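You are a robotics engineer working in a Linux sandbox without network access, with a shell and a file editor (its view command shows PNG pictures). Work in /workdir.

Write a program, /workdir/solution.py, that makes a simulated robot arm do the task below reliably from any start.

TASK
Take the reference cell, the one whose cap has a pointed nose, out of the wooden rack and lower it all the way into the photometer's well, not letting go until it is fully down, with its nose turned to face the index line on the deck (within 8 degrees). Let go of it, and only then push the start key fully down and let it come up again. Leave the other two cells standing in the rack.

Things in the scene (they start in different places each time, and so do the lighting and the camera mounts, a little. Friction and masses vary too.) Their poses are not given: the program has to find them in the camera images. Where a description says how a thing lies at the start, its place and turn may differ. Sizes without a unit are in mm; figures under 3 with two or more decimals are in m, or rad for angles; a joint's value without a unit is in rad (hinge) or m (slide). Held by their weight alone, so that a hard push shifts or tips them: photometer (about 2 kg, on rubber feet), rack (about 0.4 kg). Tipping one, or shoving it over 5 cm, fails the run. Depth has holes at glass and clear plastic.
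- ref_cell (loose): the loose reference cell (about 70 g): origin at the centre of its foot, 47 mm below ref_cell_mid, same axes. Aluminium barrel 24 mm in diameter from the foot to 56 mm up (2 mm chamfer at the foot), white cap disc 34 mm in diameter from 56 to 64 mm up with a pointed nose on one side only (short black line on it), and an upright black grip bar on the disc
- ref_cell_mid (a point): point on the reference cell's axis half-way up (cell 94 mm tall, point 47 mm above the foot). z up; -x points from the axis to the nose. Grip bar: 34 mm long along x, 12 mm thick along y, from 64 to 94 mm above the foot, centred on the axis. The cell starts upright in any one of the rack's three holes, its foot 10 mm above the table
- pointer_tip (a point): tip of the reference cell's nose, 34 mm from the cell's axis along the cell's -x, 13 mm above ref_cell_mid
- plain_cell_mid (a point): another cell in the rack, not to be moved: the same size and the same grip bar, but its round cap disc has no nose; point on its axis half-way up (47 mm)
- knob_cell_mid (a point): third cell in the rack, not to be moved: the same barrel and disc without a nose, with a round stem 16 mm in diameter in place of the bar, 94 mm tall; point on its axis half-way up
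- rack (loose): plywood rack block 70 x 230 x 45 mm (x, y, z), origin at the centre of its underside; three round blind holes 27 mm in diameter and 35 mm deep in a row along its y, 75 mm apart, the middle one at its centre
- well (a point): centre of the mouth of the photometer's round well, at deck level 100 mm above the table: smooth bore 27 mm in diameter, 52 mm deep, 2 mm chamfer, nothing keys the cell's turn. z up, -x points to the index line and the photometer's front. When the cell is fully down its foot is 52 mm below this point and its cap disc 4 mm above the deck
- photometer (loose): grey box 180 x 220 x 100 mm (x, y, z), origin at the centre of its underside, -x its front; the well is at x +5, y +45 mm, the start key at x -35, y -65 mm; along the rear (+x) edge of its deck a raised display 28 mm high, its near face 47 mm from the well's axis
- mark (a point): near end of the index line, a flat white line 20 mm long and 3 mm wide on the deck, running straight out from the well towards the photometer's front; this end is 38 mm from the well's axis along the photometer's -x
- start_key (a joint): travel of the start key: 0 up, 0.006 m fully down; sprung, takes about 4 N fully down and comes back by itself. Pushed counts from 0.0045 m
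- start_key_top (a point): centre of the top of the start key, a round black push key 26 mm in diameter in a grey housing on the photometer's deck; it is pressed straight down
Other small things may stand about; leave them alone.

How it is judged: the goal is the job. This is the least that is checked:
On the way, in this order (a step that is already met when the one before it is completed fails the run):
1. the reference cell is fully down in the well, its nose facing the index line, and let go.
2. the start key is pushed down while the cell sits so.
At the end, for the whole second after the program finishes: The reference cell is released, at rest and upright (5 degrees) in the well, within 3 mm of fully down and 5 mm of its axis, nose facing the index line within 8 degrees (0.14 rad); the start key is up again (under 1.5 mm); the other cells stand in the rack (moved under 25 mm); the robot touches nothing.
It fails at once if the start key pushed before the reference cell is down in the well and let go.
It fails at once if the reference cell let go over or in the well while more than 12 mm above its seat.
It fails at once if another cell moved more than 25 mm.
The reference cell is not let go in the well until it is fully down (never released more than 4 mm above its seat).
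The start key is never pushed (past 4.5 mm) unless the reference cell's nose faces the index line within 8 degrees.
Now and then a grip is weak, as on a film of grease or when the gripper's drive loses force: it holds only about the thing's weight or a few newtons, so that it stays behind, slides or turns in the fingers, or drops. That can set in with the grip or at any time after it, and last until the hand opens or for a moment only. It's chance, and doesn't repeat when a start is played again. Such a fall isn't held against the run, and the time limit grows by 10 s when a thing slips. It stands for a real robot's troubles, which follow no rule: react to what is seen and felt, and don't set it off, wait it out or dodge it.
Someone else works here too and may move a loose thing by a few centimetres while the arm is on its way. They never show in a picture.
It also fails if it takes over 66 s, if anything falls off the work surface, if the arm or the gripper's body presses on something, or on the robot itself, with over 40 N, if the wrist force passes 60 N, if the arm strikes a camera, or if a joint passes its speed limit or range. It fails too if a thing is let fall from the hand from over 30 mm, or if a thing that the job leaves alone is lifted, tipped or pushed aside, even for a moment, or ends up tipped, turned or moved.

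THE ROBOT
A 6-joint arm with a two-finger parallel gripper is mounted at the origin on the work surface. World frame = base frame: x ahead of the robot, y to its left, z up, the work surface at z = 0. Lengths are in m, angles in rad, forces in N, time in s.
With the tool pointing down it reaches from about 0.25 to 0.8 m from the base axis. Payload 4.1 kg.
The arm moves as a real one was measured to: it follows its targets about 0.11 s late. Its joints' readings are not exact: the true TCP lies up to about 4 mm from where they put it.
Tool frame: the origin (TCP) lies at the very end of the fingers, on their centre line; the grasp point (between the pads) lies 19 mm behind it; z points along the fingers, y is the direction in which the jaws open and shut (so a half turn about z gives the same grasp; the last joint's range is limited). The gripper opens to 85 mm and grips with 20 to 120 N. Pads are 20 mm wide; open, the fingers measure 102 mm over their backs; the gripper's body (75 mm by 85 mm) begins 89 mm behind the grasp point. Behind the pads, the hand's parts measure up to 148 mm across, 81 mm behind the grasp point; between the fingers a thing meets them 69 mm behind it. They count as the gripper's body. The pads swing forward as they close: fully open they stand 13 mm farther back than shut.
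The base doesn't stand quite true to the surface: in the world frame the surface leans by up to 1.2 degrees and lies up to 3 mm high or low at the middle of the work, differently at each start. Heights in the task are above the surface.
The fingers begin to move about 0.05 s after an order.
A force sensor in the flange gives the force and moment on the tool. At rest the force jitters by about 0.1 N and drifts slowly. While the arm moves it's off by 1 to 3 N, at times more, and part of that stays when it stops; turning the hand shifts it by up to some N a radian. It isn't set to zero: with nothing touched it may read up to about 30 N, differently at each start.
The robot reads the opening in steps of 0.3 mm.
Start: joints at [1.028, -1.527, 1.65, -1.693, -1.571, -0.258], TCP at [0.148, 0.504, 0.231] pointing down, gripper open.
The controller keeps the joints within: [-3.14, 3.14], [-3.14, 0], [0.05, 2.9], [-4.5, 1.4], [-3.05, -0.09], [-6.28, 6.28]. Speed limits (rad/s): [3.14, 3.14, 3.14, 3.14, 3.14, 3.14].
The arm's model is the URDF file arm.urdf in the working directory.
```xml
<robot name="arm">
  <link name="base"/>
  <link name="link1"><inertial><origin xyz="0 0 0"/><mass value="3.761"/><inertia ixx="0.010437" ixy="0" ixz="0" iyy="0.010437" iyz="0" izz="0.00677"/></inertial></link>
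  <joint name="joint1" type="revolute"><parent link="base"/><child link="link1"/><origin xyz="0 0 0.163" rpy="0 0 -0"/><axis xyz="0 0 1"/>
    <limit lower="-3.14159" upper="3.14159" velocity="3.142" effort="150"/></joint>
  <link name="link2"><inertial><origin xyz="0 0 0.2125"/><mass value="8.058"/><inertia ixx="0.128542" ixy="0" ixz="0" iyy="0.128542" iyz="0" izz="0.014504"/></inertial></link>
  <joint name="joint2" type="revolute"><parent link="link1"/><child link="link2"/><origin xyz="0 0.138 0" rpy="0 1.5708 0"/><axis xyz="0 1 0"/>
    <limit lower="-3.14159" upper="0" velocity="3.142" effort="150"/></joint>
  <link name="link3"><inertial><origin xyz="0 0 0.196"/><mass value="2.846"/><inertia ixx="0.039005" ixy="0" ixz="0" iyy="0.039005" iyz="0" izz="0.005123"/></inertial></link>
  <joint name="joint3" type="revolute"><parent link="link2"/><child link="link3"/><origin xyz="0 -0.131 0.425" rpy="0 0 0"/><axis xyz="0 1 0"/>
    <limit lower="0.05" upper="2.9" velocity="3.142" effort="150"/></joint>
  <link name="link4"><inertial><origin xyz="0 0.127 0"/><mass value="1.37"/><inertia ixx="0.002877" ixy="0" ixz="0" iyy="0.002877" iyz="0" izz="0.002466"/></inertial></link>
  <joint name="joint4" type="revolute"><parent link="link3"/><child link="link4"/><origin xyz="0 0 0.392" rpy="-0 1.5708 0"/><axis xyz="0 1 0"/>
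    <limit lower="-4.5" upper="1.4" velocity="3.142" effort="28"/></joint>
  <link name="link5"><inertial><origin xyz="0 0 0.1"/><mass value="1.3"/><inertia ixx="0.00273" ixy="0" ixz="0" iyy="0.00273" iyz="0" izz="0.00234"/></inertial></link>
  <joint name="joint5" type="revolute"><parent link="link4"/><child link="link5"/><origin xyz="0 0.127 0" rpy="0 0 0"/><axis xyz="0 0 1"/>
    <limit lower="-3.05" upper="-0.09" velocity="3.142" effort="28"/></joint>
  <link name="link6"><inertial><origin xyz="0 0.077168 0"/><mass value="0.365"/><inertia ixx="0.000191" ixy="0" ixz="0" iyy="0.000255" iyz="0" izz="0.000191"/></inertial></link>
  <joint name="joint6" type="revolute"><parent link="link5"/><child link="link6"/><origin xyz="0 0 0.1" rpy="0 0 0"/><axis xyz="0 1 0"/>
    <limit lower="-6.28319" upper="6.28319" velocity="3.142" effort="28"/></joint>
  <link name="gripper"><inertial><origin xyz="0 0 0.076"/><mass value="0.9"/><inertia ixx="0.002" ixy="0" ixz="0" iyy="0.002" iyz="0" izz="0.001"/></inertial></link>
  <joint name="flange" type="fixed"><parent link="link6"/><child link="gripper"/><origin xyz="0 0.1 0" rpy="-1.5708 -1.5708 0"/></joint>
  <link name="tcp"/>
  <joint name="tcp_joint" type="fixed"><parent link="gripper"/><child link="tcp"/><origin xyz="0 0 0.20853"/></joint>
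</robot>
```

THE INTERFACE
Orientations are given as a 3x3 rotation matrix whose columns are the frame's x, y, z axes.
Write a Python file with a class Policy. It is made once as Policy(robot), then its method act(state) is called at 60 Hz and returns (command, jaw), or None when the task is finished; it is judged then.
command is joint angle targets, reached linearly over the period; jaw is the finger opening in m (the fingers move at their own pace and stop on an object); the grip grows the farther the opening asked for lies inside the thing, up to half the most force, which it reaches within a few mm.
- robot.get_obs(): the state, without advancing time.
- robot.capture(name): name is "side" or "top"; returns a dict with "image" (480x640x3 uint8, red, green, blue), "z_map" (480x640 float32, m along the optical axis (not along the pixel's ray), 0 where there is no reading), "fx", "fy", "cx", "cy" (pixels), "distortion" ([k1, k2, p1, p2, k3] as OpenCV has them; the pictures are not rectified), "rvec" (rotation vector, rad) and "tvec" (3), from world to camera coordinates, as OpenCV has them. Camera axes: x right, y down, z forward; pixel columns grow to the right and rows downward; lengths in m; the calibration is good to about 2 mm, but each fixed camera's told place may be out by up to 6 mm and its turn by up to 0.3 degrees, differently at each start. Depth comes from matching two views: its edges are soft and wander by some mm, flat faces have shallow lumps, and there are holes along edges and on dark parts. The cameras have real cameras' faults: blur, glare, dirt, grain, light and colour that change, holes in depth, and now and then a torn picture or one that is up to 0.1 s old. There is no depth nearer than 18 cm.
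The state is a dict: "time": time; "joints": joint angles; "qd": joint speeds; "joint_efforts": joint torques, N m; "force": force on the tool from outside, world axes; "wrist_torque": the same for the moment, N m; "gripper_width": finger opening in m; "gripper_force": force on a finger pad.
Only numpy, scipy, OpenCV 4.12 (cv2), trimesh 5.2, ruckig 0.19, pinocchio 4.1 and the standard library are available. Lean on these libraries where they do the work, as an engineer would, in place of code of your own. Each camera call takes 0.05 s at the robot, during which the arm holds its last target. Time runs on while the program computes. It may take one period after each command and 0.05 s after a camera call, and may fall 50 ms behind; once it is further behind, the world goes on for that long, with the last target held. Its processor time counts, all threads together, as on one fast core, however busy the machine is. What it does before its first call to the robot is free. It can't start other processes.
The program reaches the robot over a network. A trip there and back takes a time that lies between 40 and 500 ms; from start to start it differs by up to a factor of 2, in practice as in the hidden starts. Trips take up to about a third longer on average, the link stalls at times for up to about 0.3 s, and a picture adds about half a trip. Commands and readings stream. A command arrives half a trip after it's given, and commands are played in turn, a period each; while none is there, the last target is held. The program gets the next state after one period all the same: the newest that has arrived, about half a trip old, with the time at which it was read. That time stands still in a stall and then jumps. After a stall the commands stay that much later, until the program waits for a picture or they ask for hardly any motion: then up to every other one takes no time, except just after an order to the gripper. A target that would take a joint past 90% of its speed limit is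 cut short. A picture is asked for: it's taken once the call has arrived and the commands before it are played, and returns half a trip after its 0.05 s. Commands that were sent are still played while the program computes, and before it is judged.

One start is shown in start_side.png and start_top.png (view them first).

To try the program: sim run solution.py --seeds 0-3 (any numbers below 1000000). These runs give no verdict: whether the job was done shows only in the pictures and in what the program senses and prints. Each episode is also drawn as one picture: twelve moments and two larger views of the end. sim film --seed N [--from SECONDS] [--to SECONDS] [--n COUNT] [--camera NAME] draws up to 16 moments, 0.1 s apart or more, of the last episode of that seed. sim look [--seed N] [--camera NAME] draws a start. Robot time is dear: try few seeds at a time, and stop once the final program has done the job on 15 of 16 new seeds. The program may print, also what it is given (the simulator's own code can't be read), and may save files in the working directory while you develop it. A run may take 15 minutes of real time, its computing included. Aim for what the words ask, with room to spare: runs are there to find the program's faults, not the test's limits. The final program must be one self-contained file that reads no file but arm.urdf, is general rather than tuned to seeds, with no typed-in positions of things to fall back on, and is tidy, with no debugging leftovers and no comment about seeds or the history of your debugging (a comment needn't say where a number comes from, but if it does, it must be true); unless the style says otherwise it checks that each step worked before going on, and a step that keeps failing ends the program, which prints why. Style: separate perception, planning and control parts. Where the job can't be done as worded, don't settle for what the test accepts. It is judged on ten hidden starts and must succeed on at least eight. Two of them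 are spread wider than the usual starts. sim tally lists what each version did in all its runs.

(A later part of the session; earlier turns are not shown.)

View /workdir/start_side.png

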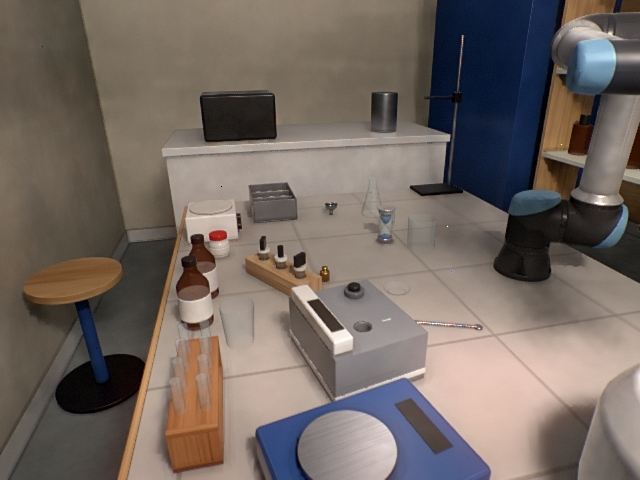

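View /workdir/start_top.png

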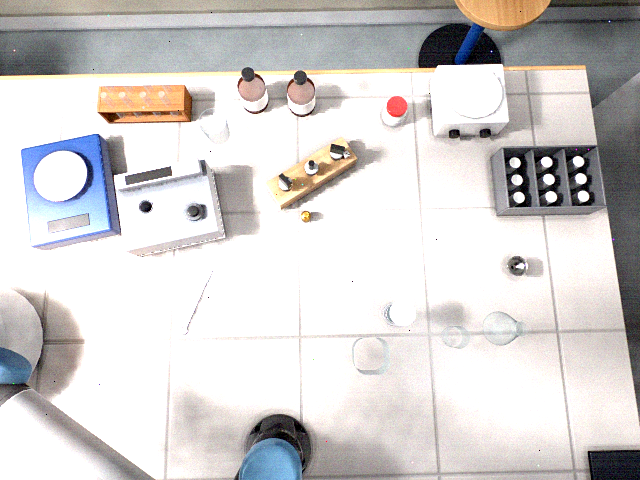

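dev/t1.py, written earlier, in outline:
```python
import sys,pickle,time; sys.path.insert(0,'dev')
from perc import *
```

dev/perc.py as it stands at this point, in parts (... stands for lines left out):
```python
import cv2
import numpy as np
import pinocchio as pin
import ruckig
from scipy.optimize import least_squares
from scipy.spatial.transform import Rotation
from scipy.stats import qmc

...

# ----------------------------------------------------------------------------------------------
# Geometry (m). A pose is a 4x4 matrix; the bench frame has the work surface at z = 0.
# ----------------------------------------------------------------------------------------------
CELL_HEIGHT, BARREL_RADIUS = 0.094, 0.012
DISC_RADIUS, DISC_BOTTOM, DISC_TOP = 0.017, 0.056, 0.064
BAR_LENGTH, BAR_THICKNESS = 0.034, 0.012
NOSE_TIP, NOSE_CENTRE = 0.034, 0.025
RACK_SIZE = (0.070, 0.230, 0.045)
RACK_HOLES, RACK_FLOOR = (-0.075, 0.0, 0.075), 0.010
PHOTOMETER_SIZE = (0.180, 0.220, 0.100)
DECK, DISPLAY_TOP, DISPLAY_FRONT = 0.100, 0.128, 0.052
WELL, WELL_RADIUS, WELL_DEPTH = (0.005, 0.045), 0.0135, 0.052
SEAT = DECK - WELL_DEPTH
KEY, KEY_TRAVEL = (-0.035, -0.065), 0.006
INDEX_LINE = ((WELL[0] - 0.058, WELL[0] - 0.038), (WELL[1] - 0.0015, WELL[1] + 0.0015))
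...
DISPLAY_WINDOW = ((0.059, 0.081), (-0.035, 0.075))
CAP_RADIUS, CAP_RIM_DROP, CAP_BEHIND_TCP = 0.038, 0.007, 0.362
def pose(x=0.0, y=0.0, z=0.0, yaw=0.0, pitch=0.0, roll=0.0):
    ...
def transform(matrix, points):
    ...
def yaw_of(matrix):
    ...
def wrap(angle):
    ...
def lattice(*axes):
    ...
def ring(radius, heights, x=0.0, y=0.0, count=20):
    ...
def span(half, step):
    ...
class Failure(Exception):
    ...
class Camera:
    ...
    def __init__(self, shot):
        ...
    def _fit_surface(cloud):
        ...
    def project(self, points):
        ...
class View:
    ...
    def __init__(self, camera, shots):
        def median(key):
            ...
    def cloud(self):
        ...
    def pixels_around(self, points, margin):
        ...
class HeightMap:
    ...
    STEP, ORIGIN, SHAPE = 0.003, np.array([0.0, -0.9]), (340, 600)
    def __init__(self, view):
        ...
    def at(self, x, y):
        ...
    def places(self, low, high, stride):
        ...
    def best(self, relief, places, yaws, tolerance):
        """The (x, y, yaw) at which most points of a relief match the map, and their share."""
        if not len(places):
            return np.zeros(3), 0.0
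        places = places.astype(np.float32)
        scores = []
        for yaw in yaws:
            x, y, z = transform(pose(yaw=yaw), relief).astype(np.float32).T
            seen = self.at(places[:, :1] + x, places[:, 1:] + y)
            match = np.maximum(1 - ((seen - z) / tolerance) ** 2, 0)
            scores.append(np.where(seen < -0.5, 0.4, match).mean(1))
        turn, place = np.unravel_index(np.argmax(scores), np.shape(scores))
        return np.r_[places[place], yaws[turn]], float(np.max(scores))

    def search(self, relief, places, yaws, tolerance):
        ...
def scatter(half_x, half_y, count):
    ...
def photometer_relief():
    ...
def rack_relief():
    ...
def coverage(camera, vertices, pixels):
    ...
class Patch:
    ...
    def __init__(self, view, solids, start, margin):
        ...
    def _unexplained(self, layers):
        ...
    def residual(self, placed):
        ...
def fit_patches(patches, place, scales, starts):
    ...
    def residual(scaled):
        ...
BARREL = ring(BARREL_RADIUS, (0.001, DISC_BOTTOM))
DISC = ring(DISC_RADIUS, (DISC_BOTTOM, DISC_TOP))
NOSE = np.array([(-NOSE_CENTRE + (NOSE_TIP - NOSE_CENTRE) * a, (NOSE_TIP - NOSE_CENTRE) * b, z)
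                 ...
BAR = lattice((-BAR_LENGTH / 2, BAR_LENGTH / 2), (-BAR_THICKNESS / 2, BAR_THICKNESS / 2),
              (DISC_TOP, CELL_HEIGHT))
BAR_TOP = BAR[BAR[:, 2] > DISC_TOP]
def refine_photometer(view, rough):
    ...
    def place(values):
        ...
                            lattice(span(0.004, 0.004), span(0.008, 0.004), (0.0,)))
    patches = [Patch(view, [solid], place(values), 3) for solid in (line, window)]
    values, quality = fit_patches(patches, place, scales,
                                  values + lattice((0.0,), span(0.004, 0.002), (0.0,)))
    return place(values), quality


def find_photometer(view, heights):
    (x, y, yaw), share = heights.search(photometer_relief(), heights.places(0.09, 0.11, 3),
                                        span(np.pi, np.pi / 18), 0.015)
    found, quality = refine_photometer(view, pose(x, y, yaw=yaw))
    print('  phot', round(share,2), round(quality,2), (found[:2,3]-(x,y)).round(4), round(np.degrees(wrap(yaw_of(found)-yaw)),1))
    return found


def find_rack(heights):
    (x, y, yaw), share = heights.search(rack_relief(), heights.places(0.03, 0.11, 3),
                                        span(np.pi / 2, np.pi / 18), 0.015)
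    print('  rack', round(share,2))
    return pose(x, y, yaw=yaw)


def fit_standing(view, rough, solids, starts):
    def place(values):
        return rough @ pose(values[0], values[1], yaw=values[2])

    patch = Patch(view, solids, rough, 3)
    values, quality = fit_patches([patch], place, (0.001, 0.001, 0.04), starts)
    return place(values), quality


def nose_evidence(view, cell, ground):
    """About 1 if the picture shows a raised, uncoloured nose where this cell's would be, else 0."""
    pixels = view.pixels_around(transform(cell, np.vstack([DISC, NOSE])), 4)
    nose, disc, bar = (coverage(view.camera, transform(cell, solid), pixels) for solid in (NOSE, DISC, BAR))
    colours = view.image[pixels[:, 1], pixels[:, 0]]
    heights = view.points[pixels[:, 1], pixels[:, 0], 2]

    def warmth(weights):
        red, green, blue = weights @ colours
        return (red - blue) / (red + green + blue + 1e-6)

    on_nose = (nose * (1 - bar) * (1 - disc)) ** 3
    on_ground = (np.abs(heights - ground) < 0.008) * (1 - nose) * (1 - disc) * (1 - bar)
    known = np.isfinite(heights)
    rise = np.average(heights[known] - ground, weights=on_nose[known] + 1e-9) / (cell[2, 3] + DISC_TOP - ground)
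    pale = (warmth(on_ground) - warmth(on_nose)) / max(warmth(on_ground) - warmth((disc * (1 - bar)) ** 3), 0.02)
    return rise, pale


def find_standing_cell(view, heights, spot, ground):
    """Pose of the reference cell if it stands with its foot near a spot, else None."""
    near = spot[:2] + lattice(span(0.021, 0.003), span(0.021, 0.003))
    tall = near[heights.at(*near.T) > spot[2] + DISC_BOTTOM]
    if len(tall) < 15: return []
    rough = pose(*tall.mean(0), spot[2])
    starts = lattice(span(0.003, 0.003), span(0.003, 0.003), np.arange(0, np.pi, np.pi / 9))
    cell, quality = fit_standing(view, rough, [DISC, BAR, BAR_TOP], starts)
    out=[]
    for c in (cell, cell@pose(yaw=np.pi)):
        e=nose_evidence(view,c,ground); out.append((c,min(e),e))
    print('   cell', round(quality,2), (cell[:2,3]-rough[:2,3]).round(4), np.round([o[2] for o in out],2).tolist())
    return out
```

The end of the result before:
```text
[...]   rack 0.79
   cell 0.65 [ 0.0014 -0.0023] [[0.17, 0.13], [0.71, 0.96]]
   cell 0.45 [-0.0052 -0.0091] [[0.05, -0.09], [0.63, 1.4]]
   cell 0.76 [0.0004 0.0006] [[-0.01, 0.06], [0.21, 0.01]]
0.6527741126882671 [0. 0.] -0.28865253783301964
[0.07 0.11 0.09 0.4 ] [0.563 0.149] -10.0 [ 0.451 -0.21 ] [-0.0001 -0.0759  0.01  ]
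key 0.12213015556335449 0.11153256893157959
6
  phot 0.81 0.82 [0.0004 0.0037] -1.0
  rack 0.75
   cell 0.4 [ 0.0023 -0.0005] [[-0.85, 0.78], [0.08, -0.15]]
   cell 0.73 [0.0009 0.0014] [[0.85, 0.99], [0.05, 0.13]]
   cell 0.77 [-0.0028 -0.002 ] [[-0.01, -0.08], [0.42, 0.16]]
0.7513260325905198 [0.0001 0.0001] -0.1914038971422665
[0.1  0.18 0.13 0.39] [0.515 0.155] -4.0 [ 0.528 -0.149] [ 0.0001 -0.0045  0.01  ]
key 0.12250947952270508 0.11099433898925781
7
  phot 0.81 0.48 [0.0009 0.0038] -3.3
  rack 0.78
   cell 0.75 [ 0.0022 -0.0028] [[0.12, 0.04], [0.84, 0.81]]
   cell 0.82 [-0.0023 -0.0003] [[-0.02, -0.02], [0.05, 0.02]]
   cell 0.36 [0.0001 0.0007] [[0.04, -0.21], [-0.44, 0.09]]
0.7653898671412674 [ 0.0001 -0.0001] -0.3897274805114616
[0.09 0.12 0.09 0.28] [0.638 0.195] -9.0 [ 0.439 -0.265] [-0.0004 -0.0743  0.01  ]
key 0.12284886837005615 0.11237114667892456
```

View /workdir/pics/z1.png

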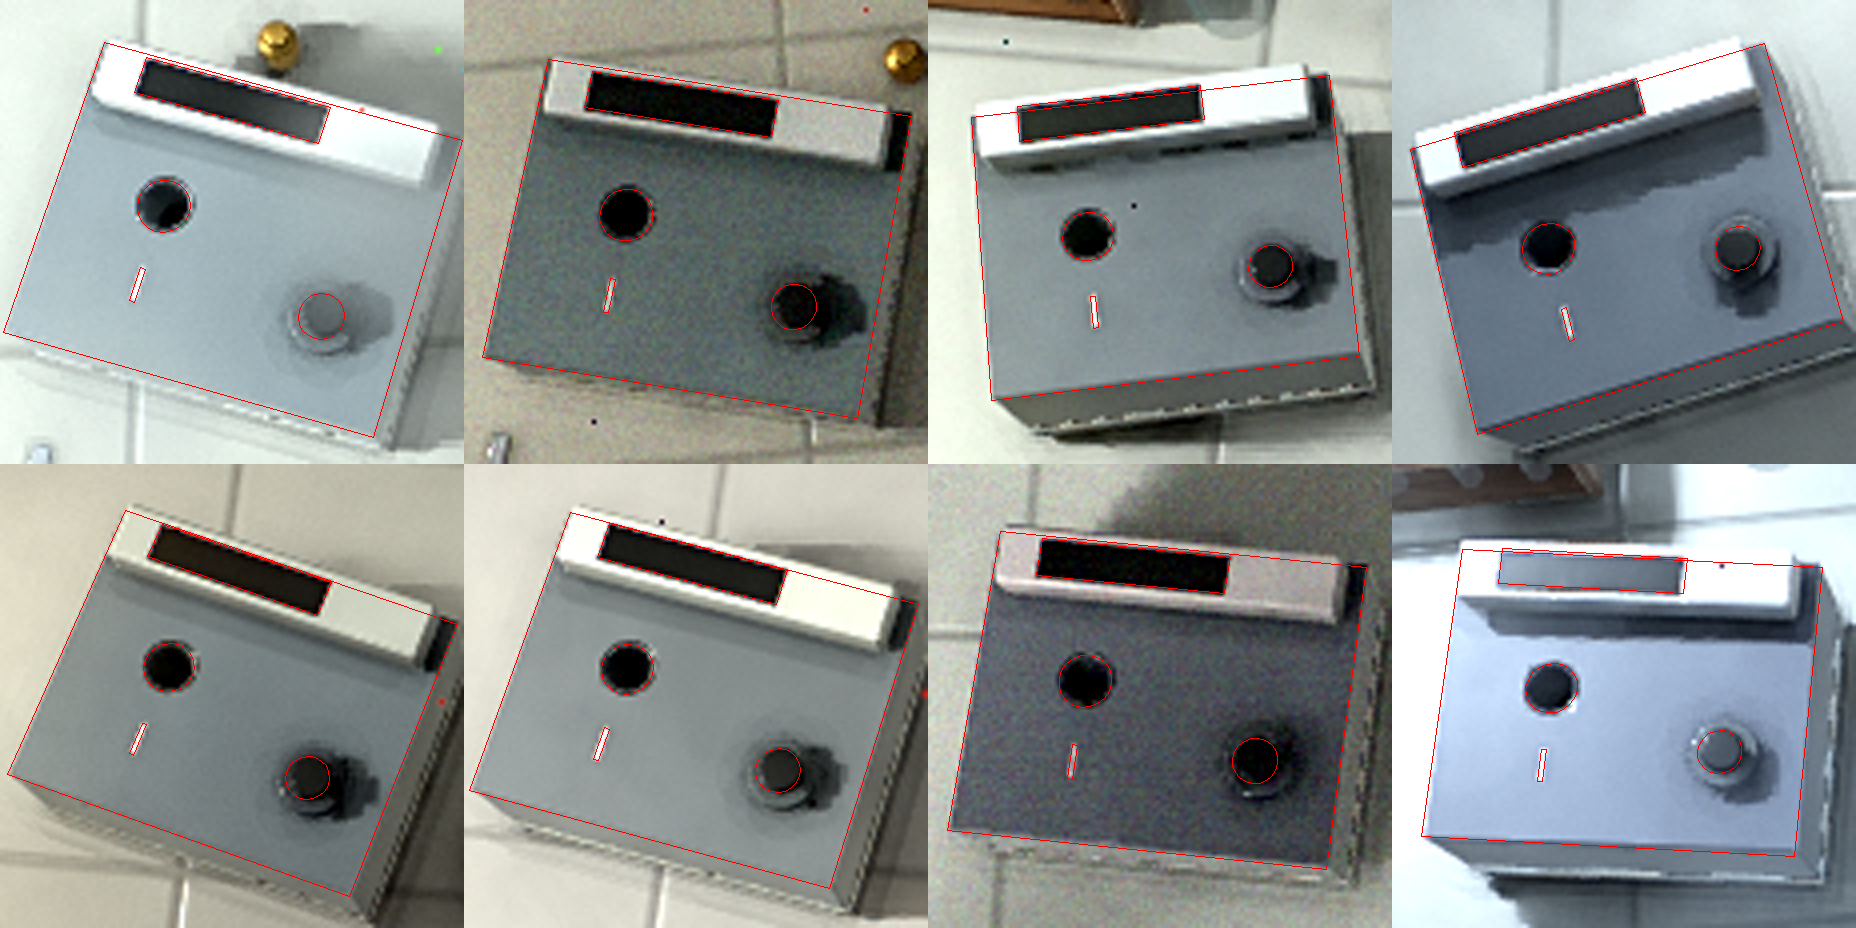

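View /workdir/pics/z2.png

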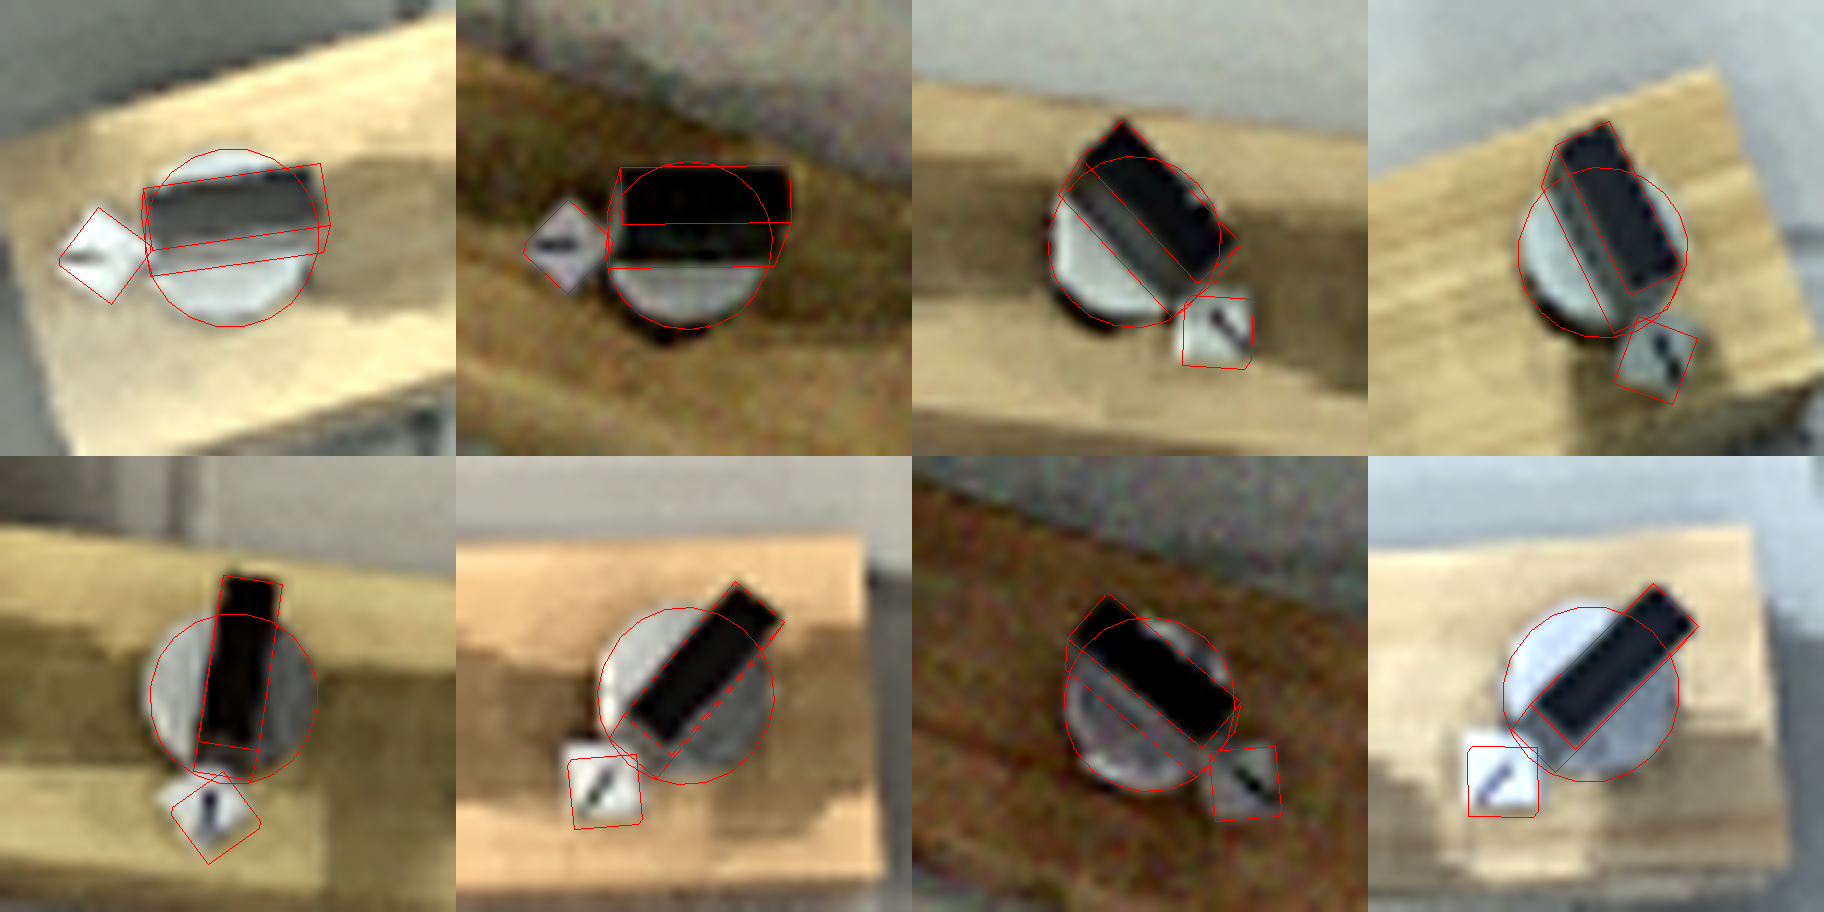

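```bash
cd /workdir; python - <<'E'
s=open('dev/perc.py').read()
s=s.replace("0.034, 0.025","0.034, 0.023")
s=s.replace("np.where(seen < -0.5, 0.4, match)","np.where(seen < -0.5, np.where(z > 0, 0.3, 0.9), match)")
s=s.replace("BAR_TOP = ","STEM = ring(0.008, (DISC_TOP, CELL_HEIGHT))\nBAR_TOP = ")
a=s.index("def find_photometer"); b=s.index("def fit_standing")
s=s[:a]+'''def find_photometer(view, heights):
    (x, y, yaw), share = heights.search(photometer_relief(), heights.places(0.09, 0.11, 3),
                                        span(np.pi, np.pi / 18), 0.015)
    if share < 0.6:
        raise Failure("the photometer was not found")
    photometer, quality = refine_photometer(view, pose(x, y, yaw=yaw))
    if quality < 0.3:
        raise Failure("the photometer's index line and display were not made out")
    return photometer


def find_rack(heights):
    (x, y, yaw), share = heights.search(rack_relief(), heights.places(0.03, 0.11, 3),
                                        span(np.pi / 2, np.pi / 18), 0.015)
    if share < 0.55:
        raise Failure("the rack was not found")
    return pose(x, y, yaw=yaw)


'''+s[b:]
s=s.replace("    return rise, pale","    return min(rise, pale)")
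a=s.index("def find_standing_cell")
s=s[:a]+'''def inspect_spot(view, heights, spot, ground):
    """Evidence that the reference cell stands with its foot near a spot, and its pose if so."""
    near = spot[:2] + lattice(span(0.021, 0.003), span(0.021, 0.003))
    tall = near[heights.at(*near.T) > spot[2] + DISC_BOTTOM]
    if len(tall) < 15:
        return 0.0, None
    rough = pose(*tall.mean(0), spot[2])
    shifts = span(0.003, 0.003)
    cell, with_bar = fit_standing(view, rough, [DISC, BAR, BAR_TOP],
                                  lattice(shifts, shifts, np.arange(0, np.pi, np.pi / 9)))
    _, with_stem = fit_standing(view, rough, [DISC, STEM, STEM[1::2]], lattice(shifts, shifts, (0.0,)))
    if with_stem > with_bar:
        return 0.0, None
    evidence, cell = max(((nose_evidence(view, end, ground), end) for end in (cell, cell @ pose(yaw=np.pi))),
                         key=lambda item: item[0])
    return evidence, fit_standing(view, cell, [NOSE, DISC, BAR, BAR_TOP], [np.zeros(3)])[0]


def find_wrist_cap(view, expected):
    """Centre of the flat top of the wrist's round cap near an expected place, or None."""
    camera = view.camera
    outline = camera.project(expected + ring(CAP_RADIUS + 0.012, (0.0,)))
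    if outline.min() < 0 or (outline.max(0) > view.depth.shape[::-1]).any():
        return None
    pixels = view.pixels_around(expected + ring(0.016, (0.0,)), 0)
    heights = view.points[pixels[:, 1], pixels[:, 0], 2]
    heights = heights[np.abs(heights - expected[2]) < 0.02]
    if len(heights) < 0.6 * len(pixels):
        return None
    top = np.median(heights)
    away = np.arctan2(*(expected - camera.position)[1::-1]) + span(1.6, 0.05)
    outward = np.c_[np.cos(away), np.sin(away), np.zeros(len(away))]

    def colours(centres, radius):
        rim = (centres[:, None] + radius * outward).reshape(-1, 3) - (0, 0, CAP_RIM_DROP)
        where = camera.project(rim).astype(np.float32).reshape(len(centres), -1, 2)
        return cv2.remap(view.image, where, None, cv2.INTER_LINEAR)

    centre = np.r_[expected[:2], top]
    for reach, step in ((0.014, 0.001), (0.001, 0.0002)):
        centres = centre + lattice(span(reach, step), span(reach, step), (0.0,))
        change = colours(centres, CAP_RADIUS + 0.001) - colours(centres, CAP_RADIUS - 0.001)
        contrast = np.sqrt(np.linalg.norm(change, axis=2)).mean(1)
        centre = centres[np.argmax(contrast)]
    return centre if contrast.max() > 4 else None


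def has_moved(before, after, thing, size):
    """Whether the depth readings on and beside a box-shaped thing have changed, the arm aside."""
    def near(view):
        local = np.abs(transform(np.linalg.inv(thing), view.points[y0:y1, x0:x1]))
        return (local[..., :2] < half).all(-1) & (local[..., 2] < DISPLAY_TOP + 0.005)

    half = np.array(size[:2]) / 2 + 0.03
    box = transform(thing, lattice((-half[0], half[0]), (-half[1], half[1]), (0.0, DISPLAY_TOP)))
    x0, y0, width, height = cv2.boundingRect(before.pixels_around(box, 0).astype(np.int32))
    x1, y1 = x0 + width, y0 + height
    farther = (after.depth - before.depth)[y0:y1, x0:x1]
    changed = ((farther > 0.02) & near(before)) | ((farther < -0.02) & near(after))
    return int(cv2.morphologyEx(changed.astype(np.uint8), cv2.MORPH_OPEN, np.ones((3, 3))).sum())


# ----------------------------------------------------------------------------------------------
# Planning
# ----------------------------------------------------------------------------------------------
POINT_DOWN = pose(roll=np.pi)
GRIP_HEIGHT = DISC_TOP + 0.005          # of the finger tips above the cell's foot
TRAVEL_HEIGHT = DISPLAY_TOP + GRIP_HEIGHT + 0.025
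JAW_OPEN = 0.036


def raised(matrix, height):
    return pose(z=height) @ matrix


def at_height(matrix, height):
    return raised(matrix, height - matrix[2, 3])


class Kinematics:
    def __init__(self):
        self.model = pin.buildModelFromUrdf("arm.urdf")
        self.data = self.model.createData()
        self.tcp = self.model.getFrameId("tcp")

    def forward(self, joints):
        pin.framesForwardKinematics(self.model, self.data, np.asarray(joints, float))
        return self.data.oMf[self.tcp].homogeneous.copy()

    def inverse(self, target, joints):
        """The joint angles for a tool pose, on the same branch as `joints`."""
        joints = np.array(joints, float)
        for _ in range(40):
            now = self.forward(joints)
            error = np.r_[target[:3, 3] - now[:3, 3], pin.log3(target[:3, :3] @ now[:3, :3].T)]
            if np.abs(error).max() < 1e-6:
                if (joints < self.model.lowerPositionLimit + 0.03).any() or (
                        joints > self.model.upperPositionLimit - 0.03).any():
                    break
                return joints
            jacobian = pin.computeFrameJacobian(self.model, self.data, joints, self.tcp, pin.LOCAL_WORLD_ALIGNED)
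            step = np.linalg.solve(jacobian, error)
            joints += step * min(1.0, 0.4 / np.abs(step).max())
        raise Failure("a pose is out of the arm's reach")

    def skeleton(self, joints):
        """Points along the arm's links."""
        tool = self.forward(joints)
        frames = [self.data.oMi[index].homogeneous for index in range(2, 7)]
        corners = [frames[0][:3, 3], transform(frames[0], (0, 0, 0.425))]
        corners += [frame[:3, 3] for frame in frames[1:]] + [tool[:3, 3]]
        return np.vstack([np.linspace(a, b, 10) for a, b in zip(corners, corners[1:])])


class HandEye:
    """Maps the top camera's bench frame to the frame of the arm's joint readings.

    A small shift, turn and change of scale about the camera is fitted to sightings of the cap.
    """

    PRIOR = np.array([0.005] * 3 + [0.002] * 3 + [0.003])
    NOISE = 0.001

    def __init__(self, camera):
        self.bench = camera.bench_in_world
        self.pivot = transform(self.bench, camera.position)
        self.correction = np.eye(4)
        self.rows, self.gaps = [], []

    def add(self, seen_on_bench, by_joints):
        seen = transform(self.bench, seen_on_bench)
        arm = seen - self.pivot
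        self.rows.append(np.c_[np.eye(3), -pin.skew(arm), arm])
        self.gaps.append(by_joints - seen)
        design = np.vstack([np.vstack(self.rows) / self.NOISE, np.diag(1 / self.PRIOR)])
        fit = np.linalg.lstsq(design, np.r_[np.hstack(self.gaps) / self.NOISE, np.zeros(7)], rcond=None)[0]
        self.correction[:3, :3] = (1 + fit[6]) * pin.exp3(fit[3:6])
        self.correction[:3, 3] = self.pivot + fit[:3] - self.correction[:3, :3] @ self.pivot

    @staticmethod
    def _rigid(matrix):
        matrix[:3, :3] /= np.linalg.norm(matrix[:3, 0])
        return matrix

    def to_arm(self, on_bench):
        return self._rigid(self.correction @ self.bench @ on_bench)

    def to_bench(self, by_joints):
        return self._rigid(np.linalg.inv(self.correction @ self.bench) @ by_joints)


def straight_path(start, goal, speed, acceleration):
    """Tool poses, one a period, along a jerk-limited straight move."""
    shift = goal[:3, 3] - start[:3, 3]
    turn = pin.log3(goal[:3, :3] @ start[:3, :3].T)
    length = max(np.linalg.norm(shift), 0.25 * np.linalg.norm(turn), 1e-6)
    limits = ruckig.InputParameter(1)
    limits.target_position = [length]
    limits.max_velocity, limits.max_acceleration, limits.max_jerk = [speed], [acceleration], [8 * acceleration]
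    profile = ruckig.Trajectory(1)
    ruckig.Ruckig(1).calculate(limits, profile)
    for tick in range(1, int(profile.duration / PERIOD) + 2):
        share = profile.at_time(min(tick * PERIOD, profile.duration))[0][0] / length
        step = np.eye(4)
        step[:3, :3] = pin.exp3(share * turn) @ start[:3, :3]
        step[:3, 3] = start[:3, 3] + share * shift
        yield step


def nearest_half_turn(tool, present):
    """Of the two equal grasps, the one that needs less turning from the present tool pose."""
    return tool if tool[:3, 0] @ present[:3, 0] >= 0 else tool @ pose(yaw=np.pi)


def hides(skeleton, eye, points):
    """Whether an arm comes near the lines of sight from an eye to some points."""
    sight = (points - eye) / np.linalg.norm(points - eye, axis=1)[:, None]
    return np.linalg.norm(np.cross(sight[:, None], skeleton - eye), axis=2).min() < 0.08


# ----------------------------------------------------------------------------------------------
# Control. The motions are generators that yield one (joints, jaw) command a period.
# ----------------------------------------------------------------------------------------------
PERIOD = 1 / 60


class Arm:
    def __init__(self, kinematics, state):
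        self.kinematics = kinematics
        self.state = state
        self.joints = np.array(state["joints"], float)
        self.target = kinematics.forward(self.joints)
        self.jaw = JAW_OPEN
        self.forces = deque([np.array(state["force"])], maxlen=10)
        self.zero = self.forces[0]

    def sense(self, state):
        if state["time"] > self.state["time"]:
            self.forces.append(np.array(state["force"]))
        self.state = state

    @property
    def tool(self):
        return self.kinematics.forward(self.state["joints"])

    @property
    def force(self):
        return np.mean(list(self.forces)[-2:], axis=0) - self.zero

    def tare(self):
        self.zero = np.mean(self.forces, axis=0)

    def command(self, target):
        self.joints = self.kinematics.inverse(target, self.joints)
        self.target = target
        return self.joints, self.jaw

    def wait(self, seconds):
        """Hold still until the readings have advanced by some time."""
        until = self.state["time"] + seconds
        while self.state["time"] < until:
            yield self.joints, self.jaw

    def settle(self):
        until = self.state["time"] + 1.5
        while self.state["time"] < until and (np.abs(self.state["joints"] - self.joints).max() > 0.0006
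                                              or np.abs(self.state["qd"]).max() > 0.01):
            yield self.joints, self.jaw

    def move(self, goal, speed=0.45, acceleration=1.2):
        self.kinematics.inverse(goal, self.joints)
        for step in straight_path(self.target, goal, speed, acceleration):
            yield self.command(step)

    def set_jaw(self, opening):
        """Open or close the fingers and wait until they have come to rest."""
        self.jaw = opening
        yield from self.wait(0.25)
        for _ in range(20):
            width = self.state["gripper_width"]
            yield from self.wait(0.08)
            if abs(self.state["gripper_width"] - width) < 0.0002:
                return

    def lower(self, distance, speed, stop_force, give=0.0):
        """Go down until the hand is pushed back; returns whether it was. `give` is in m/s per N."""
        floor = self.target[2, 3] - distance
        lead = 0.0003 + 0.3 * speed
        while self.force[2] < stop_force:
            if self.target[2, 3] <= floor:
                return False
            sideways = self.force[:2]
            size = np.linalg.norm(sideways)
            shift = give * PERIOD * sideways * max(size - 2.0, 0.0) / max(size, 1e-6)
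            drop = speed * PERIOD * (self.tool[2, 3] - self.target[2, 3] < lead)
            yield self.command(pose(*shift, -drop) @ self.target)
        return True
'''
s=s.replace("import cv2\n","from collections import deque\n\nimport cv2\n",1)
open('dev/base.py','w').write(s)
E
cat > dev/task1.py <<'E'


class Policy:
    def __init__(self, robot):
        self.robot = robot
        self.kinematics = Kinematics()
        self.cameras = {}
        self.arm = None
        self.steps = self.run()
        self.log=[]; self.shots=[]

    def act(self, state):
        if self.arm is None:
            self.arm = Arm(self.kinematics, state)
        self.arm.sense(state)
        try: c=next(self.steps, None)
        except Exception:
            import traceback; print(traceback.format_exc()); c=None
        if c is None:
            import pickle,os,time
            n='/workdir/data/run_%d.pkl'%(time.time()*1000%1e9); print(n)
            pickle.dump((self.log,self.shots),open(n,'wb'))
        else: self.log.append((state,c))
        return c

    def look(self, name, tag=''):
        shots = [self.robot.capture(name) for _ in range(3)]
        self.shots.append((name,tag,self.arm.state,shots))
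        if name not in self.cameras:
            self.cameras[name] = Camera(shots[0])
        return View(self.cameras[name], shots)
    def say(self,*a): print('%.1f'%self.arm.state['time'],*a)
    def sight(self,view):
        cap=self.arm.tool@pose(z=-CAP_BEHIND_TCP)
        e=self.he.to_bench(cap)[:3,3]
        s=find_wrist_cap(view,e)
        self.say('cap',e.round(3),None if s is None else ((s-e)*1e3).round(1))
        if s is not None: self.he.add(s,cap[:3,3])
    def go(self,T,*a): yield from self.arm.move(self.he.to_arm(T),*a)
    def here(self): return self.he.to_bench(self.arm.tool)
    def run(self):
        arm=self.arm
        top=self.look('top','start'); side=self.look('side','start'); H=HeightMap(top)
        self.he=HandEye(top.camera)
        P=find_photometer(top,H); R=find_rack(H)
        ev=[inspect_spot(top,H,transform(R,(0,y,RACK_FLOOR)),.045) for y in RACK_HOLES]
        self.say([round(e[0],2) for e in ev]); C=max(ev,key=lambda e:e[0])[1]
        G=nearest_half_turn(C@pose(z=GRIP_HEIGHT)@POINT_DOWN,self.here()); inhand=np.linalg.inv(C)@G
        yield from self.go(at_height(G,TRAVEL_HEIGHT))
        yield from self.go(raised(G,.05)); yield from arm.settle(); yield from arm.wait(.1)
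        t2=self.look('top','hover'); s2=self.look('side','hover'); self.sight(t2)
        mv=[has_moved(a,b,T,sz) for T,sz in ((R,RACK_SIZE),(P,PHOTOMETER_SIZE)) for a,b in ((top,t2),(side,s2))]
        self.say('moved',mv)
        if mv[0]+mv[1]>30: return
        yield from self.go(raised(G,.04)); yield from arm.settle(); yield from arm.wait(.1); arm.tare()
        hit=yield from arm.lower(.04,.04,6)
        yield from arm.settle(); self.say('down',hit,arm.force.round(1)); yield from arm.wait(.15);arm.tare()
        yield from arm.set_jaw(0.); self.say('grip',arm.force.round(1),arm.state['gripper_width'],arm.state['gripper_force'])
        yield from self.go(raised(G,.04),.08); yield from self.go(at_height(G,TRAVEL_HEIGHT),.3)
        W=P@pose(*WELL,DECK)@inhand
        yield from self.go(at_height(W,TRAVEL_HEIGHT)); yield from self.go(raised(W,.025)); yield from arm.settle(); yield from arm.wait(.1)
        t2=self.look('top','well'); s2=self.look('side','well'); self.sight(t2)
        mv=[has_moved(a,b,T,sz) for T,sz in ((P,PHOTOMETER_SIZE),) for a,b in ((top,t2),(side,s2))]
        self.say('moved',mv,arm.state['gripper_width'],arm.state['gripper_force'])
        if mv[0]+mv[1]>130 or arm.state['gripper_width']<.008: return
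        yield from self.go(raised(W,.005)); yield from arm.settle(); yield from arm.wait(.15); arm.tare()
        rel=lambda:(transform(np.linalg.inv(P@pose(*WELL,DECK)),self.here()[:3,3])-(0,0,GRIP_HEIGHT)).round(4)*1e3
        hit=yield from arm.lower(.015,.006,10,.0003); self.say('mouth',hit,rel(),arm.force.round(1))
        if hit: return
        hit=yield from arm.lower(.036,.02,10,.0003); self.say('bore',hit,rel(),arm.force.round(1))
        yield from arm.settle()
        for ax in (0,1):
            T0=arm.target; r=[]
            for sg in (1,-1):
                d=P[:3,ax]*sg
                for i in range(200):
                    yield arm.command(pose(*(d*.003/60))@arm.target)
                    if arm.force@d<-4: break
                yield from arm.wait(.3); r.append(rel()[ax]); self.say(' probe',ax,rel(),arm.force.round(1))
                yield from arm.move(T0); yield from arm.settle()
            self.say('centre',ax,np.mean(r).round(2))
            yield from arm.move(pose(*(P[:3,ax]*(np.mean(r)-rel()[ax])/1e3))@T0); yield from arm.settle()
        hit=yield from arm.lower(.015,.005,8,.0003); yield from arm.wait(.4); self.say('seat',hit,rel(),arm.force.round(1))
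        self.look('side','seat')
        yield from arm.move(raised(arm.target,.001)); yield from arm.set_jaw(JAW_OPEN)
        yield from self.go(raised(W,0),.2)
        K=nearest_half_turn(P@pose(*KEY,.122)@POINT_DOWN,self.here())
        arm.jaw=0.
        yield from self.go(at_height(K,W[2,3])); yield from self.go(raised(K,.008)); yield from arm.settle(); yield from arm.wait(.15); arm.tare()
        hit=yield from arm.lower(.02,.006,8); yield from arm.wait(.3); self.say('key',hit,self.here()[2,3],arm.force.round(1))
        yield from self.go(at_height(K,.22)); yield from self.go(pose(.33,-.3,.25,yaw_of(K))@POINT_DOWN); yield from arm.settle()
        top=self.look('top','end'); self.look('side','end'); H=HeightMap(top); P=find_photometer(top,H); self.sight(top)
        e,C=inspect_spot(top,H,transform(P,(*WELL,SEAT)),DECK); D=np.linalg.inv(P@pose(*WELL,SEAT))@C
        self.say('end',e,D[:3,3].round(4),np.degrees(yaw_of(D)))
E
cat dev/base.py dev/task1.py > dev/v1.py; time sim run dev/v1.py --seeds 0-1
```

```text
seed 0: ran (18.07 s, 2.92 s of it while the program computed)
  peaks (forces smoothed over 0.04 s; joint_speed as a share of its limit): {'wrist_N': 10.3, 'joint_speed': 0.49}
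  printed:
    0.0 [0.0, np.float64(0.01), np.float64(0.93)]
    6.4 cap [ 0.473 -0.146  0.491] [1.2 0.2 7.1]
    6.4 moved [0, 0, 0, 0]
    9.6 down False [ 0.  -0.2 -0. ]
    10.2 grip [ 0.6  0.4 -0.7] 0.008525 61.91532773897052
    13.6 cap [0.537 0.096 0.555] [ 1.6 -2.8  0.2]
    13.6 moved [0, 38] 0.008525 61.94916369393468
    16.6 mouth True [ 0.3 -0.1 -1. ] [-2.5 -0.4 10.3]
    /workdir/data/run_216628589.pkl
seed 1: ran (18.07 s, 2.44 s of it while the program computed)
  peaks (forces smoothed over 0.04 s; joint_speed as a share of its limit): {'wrist_N': 17.53, 'joint_speed': 0.39}
  printed:
    0.0 [np.float64(0.63), 0.0, np.float64(0.21)]
    6.0 cap [ 0.564 -0.226  0.491] [-6.   7.8 -0.1]
    6.0 moved [0, 0, 0, 0]
    9.0 down False [-0.1 -0.2 -0. ]
    9.6 grip [0.1 0.1 2.6] 0.008525 61.97686314582825
    13.4 cap [0.526 0.257 0.556] [ 1.4 -4.8  2.1]
    13.4 moved [0, 9] 0.008525 61.64727330207825
    16.6 mouth True [ 0.4 -0.1 -0.2] [-1.2 -0.7 10.1]
    /workdir/data/run_216627482.pkl
seed 0 drawn, picture: /workdir/pics/film_11_0.png
seed 1 drawn, picture: /workdir/pics/film_11_1.png
2 run

real	3m10.499s
user	0m0.048s
sys	0m0.006s
```

```bash
cd /workdir; cat > dev/t2.py <<'E'
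import sys,pickle; sys.path.insert(0,'dev')
from base import *
from t1 import draw
K=Kinematics(); rows=[]
np.set_printoptions(suppress=True,linewidth=200)
for f in sys.argv[1:]:
    log,shots=pickle.load(open(f,'rb')); cams={}; r=[]
    for name,tag,st,ss in shots:
        cam=cams.setdefault(name,Camera(ss[0])); v=View(cam,ss); T=np.linalg.inv(cam.bench_in_world)@K.forward(st['joints'])
        if tag=='start':continue
        if name=='top':
            e=(T@pose(z=-CAP_BEHIND_TCP))[:3,3]; s=find_wrist_cap(v,e); print(tag,e.round(3),None if s is None else ((s-e)*1e3).round(1))
            if s is not None: r.append(draw(v,pose(*s),[ring(CAP_RADIUS,(-CAP_RIM_DROP,),count=60)],(0,0,0),40,5))
        else: r.append(draw(v,T,[ring(.001,(0,))],(0,0,0.03),40,5))
    rows.append(np.hstack(r[:4]))
    t=np.array([s['time'] for s,c in log]); F=np.array([s['force'] for s,c in log]);M=np.array([s['wrist_torque'] for s,c in log])
    for i in range(-60,0,4): print(t[i].round(2),(K.forward(log[i][0]['joints'])[:3,3]*1e3).round(2),(K.forward(log[i][1][0])[:3,3]*1e3).round(2),(F[i]-F[-70]).round(1),(M[i]-M[-70]).round(3))
cv2.imwrite('pics/z.png',np.vstack(rows))
E
python dev/t2.py data/run_216628589.pkl data/run_216627482.pkl
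```

View /workdir/pics/z.png

View /workdir/pics/film_11_0.png

```text
hover [ 0.473 -0.146  0.491] [1.2 0.2 7.1]
well [0.536 0.097 0.549] [ 2.6 -3.   7. ]
15.63 [535.56  96.11 176.06] [535.6   96.11 175.03] [ 0.4  0.  -0.2] [ 0.002 -0.001  0.003]
15.69 [535.55  96.12 175.72] [535.6   96.11 174.63] [ 0.3  0.  -0.3] [ 0.005 -0.01  -0.01 ]
15.77 [535.55  96.11 175.27] [535.6   96.11 174.23] [ 0.4  0.1 -0. ] [ 0.013  0.002 -0.001]
15.83 [535.55  96.11 174.87] [535.6   96.11 173.83] [ 0.3  0.4 -0.1] [0.    0.001 0.   ]
15.9 [535.56  96.11 174.47] [535.6   96.11 173.43] [ 0.2  0.3 -0.3] [-0.005  0.002 -0.008]
15.96 [535.55  96.12 174.12] [535.6   96.11 173.03] [ 0.1  0.4 -0.3] [ 0.014 -0.    -0.004]
16.03 [535.55  96.11 173.67] [535.6   96.11 172.63] [ 0.3  0.3 -0. ] [-0.    -0.008 -0.012]
16.1 [535.56  96.11 173.27] [535.6   96.11 172.23] [ 0.5  0.5 -0. ] [ 0.018 -0.012 -0.013]
16.16 [535.55  96.11 172.92] [535.6   96.11 171.83] [ 0.1  0.5 -0.3] [-0.     0.002 -0.009]
16.23 [535.55  96.12 172.47] [535.6   96.11 171.43] [ 0.2  0.4 -0.2] [-0.001 -0.002 -0.011]
16.3 [535.56  96.11 172.08] [535.6   96.11 171.03] [0.2 0.  0.5] [ 0.011  0.016 -0.001]
16.37 [535.63  96.1  171.8 ] [535.6   96.11 170.63] [-0.5 -0.   3.1] [0.001 0.183 0.006]
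16.4 [535.65  96.09 171.67] [535.6   96.11 170.23] [-1.2 -0.1  4. ] [-0.026  0.33  -0.013]
16.5 [535.74  96.06 171.33] [535.6   96.11 169.83] [-1.8 -0.1  7.6] [-0.077  0.668  0.007]
16.56 [535.76  96.05 171.24] [535.6   96.11 169.43] [-2.2 -0.3  8.4] [-0.09   0.787  0.018]
hover [ 0.564 -0.226  0.491] [-6.   7.8 -0.1]
well [0.532 0.25  0.555] [-4.4  2.4  2.3]
15.65 [534.26 251.83 170.36] [534.31 251.84 169.38] [-0.1  0.  -0.1] [-0.005 -0.006 -0.018]
15.72 [534.26 251.83 170.2 ] [534.31 251.84 168.98] [ 0.1  0.1 -0. ] [-0.005  0.     0.   ]
15.78 [534.27 251.83 169.93] [534.31 251.84 168.58] [-0.3  0.1 -0.2] [-0.001  0.006 -0.003]
15.85 [534.26 251.83 169.56] [534.31 251.84 168.18] [-0.2  0.2  0.3] [-0.004  0.002 -0.009]
15.92 [534.27 251.83 169.17] [534.31 251.84 167.78] [-0.1  0.3  0.1] [-0.007 -0.002 -0.014]
15.98 [534.26 251.83 168.77] [534.31 251.84 167.38] [-0.3  0.1  0.2] [ 0.001  0.01  -0.011]
16.05 [534.26 251.83 168.37] [534.31 251.84 166.98] [-0.4  0.1  0.2] [-0.009 -0.009 -0.017]
16.12 [534.26 251.83 167.97] [534.31 251.84 166.58] [-0.4 -0.1  0.1] [-0.01  -0.002 -0.01 ]
16.18 [534.26 251.83 167.57] [534.31 251.84 166.18] [-0.4  0.2  0.3] [-0.001  0.003 -0.018]
16.24 [534.26 251.83 167.22] [534.31 251.84 165.78] [-0.4  0.2  0.5] [-0.002  0.01  -0.021]
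16.32 [534.26 251.83 166.77] [534.31 251.84 165.38] [-0.1  0.4  0.4] [-0.012 -0.005 -0.013]
16.38 [534.26 251.83 166.37] [534.31 251.84 164.98] [-0.  -0.   0.3] [-0.004 -0.    -0.023]
16.45 [534.28 251.84 165.99] [534.31 251.84 164.58] [-0.1 -0.   2.3] [-0.002  0.036 -0.012]
16.52 [534.39 251.86 165.81] [534.31 251.84 164.18] [-0.8 -0.3  4.9] [-0.052  0.2   -0.005]
16.58 [534.5  251.87 165.65] [534.31 251.84 163.78] [-0.9 -0.5  7.6] [-0.121  0.358 -0.008]
```

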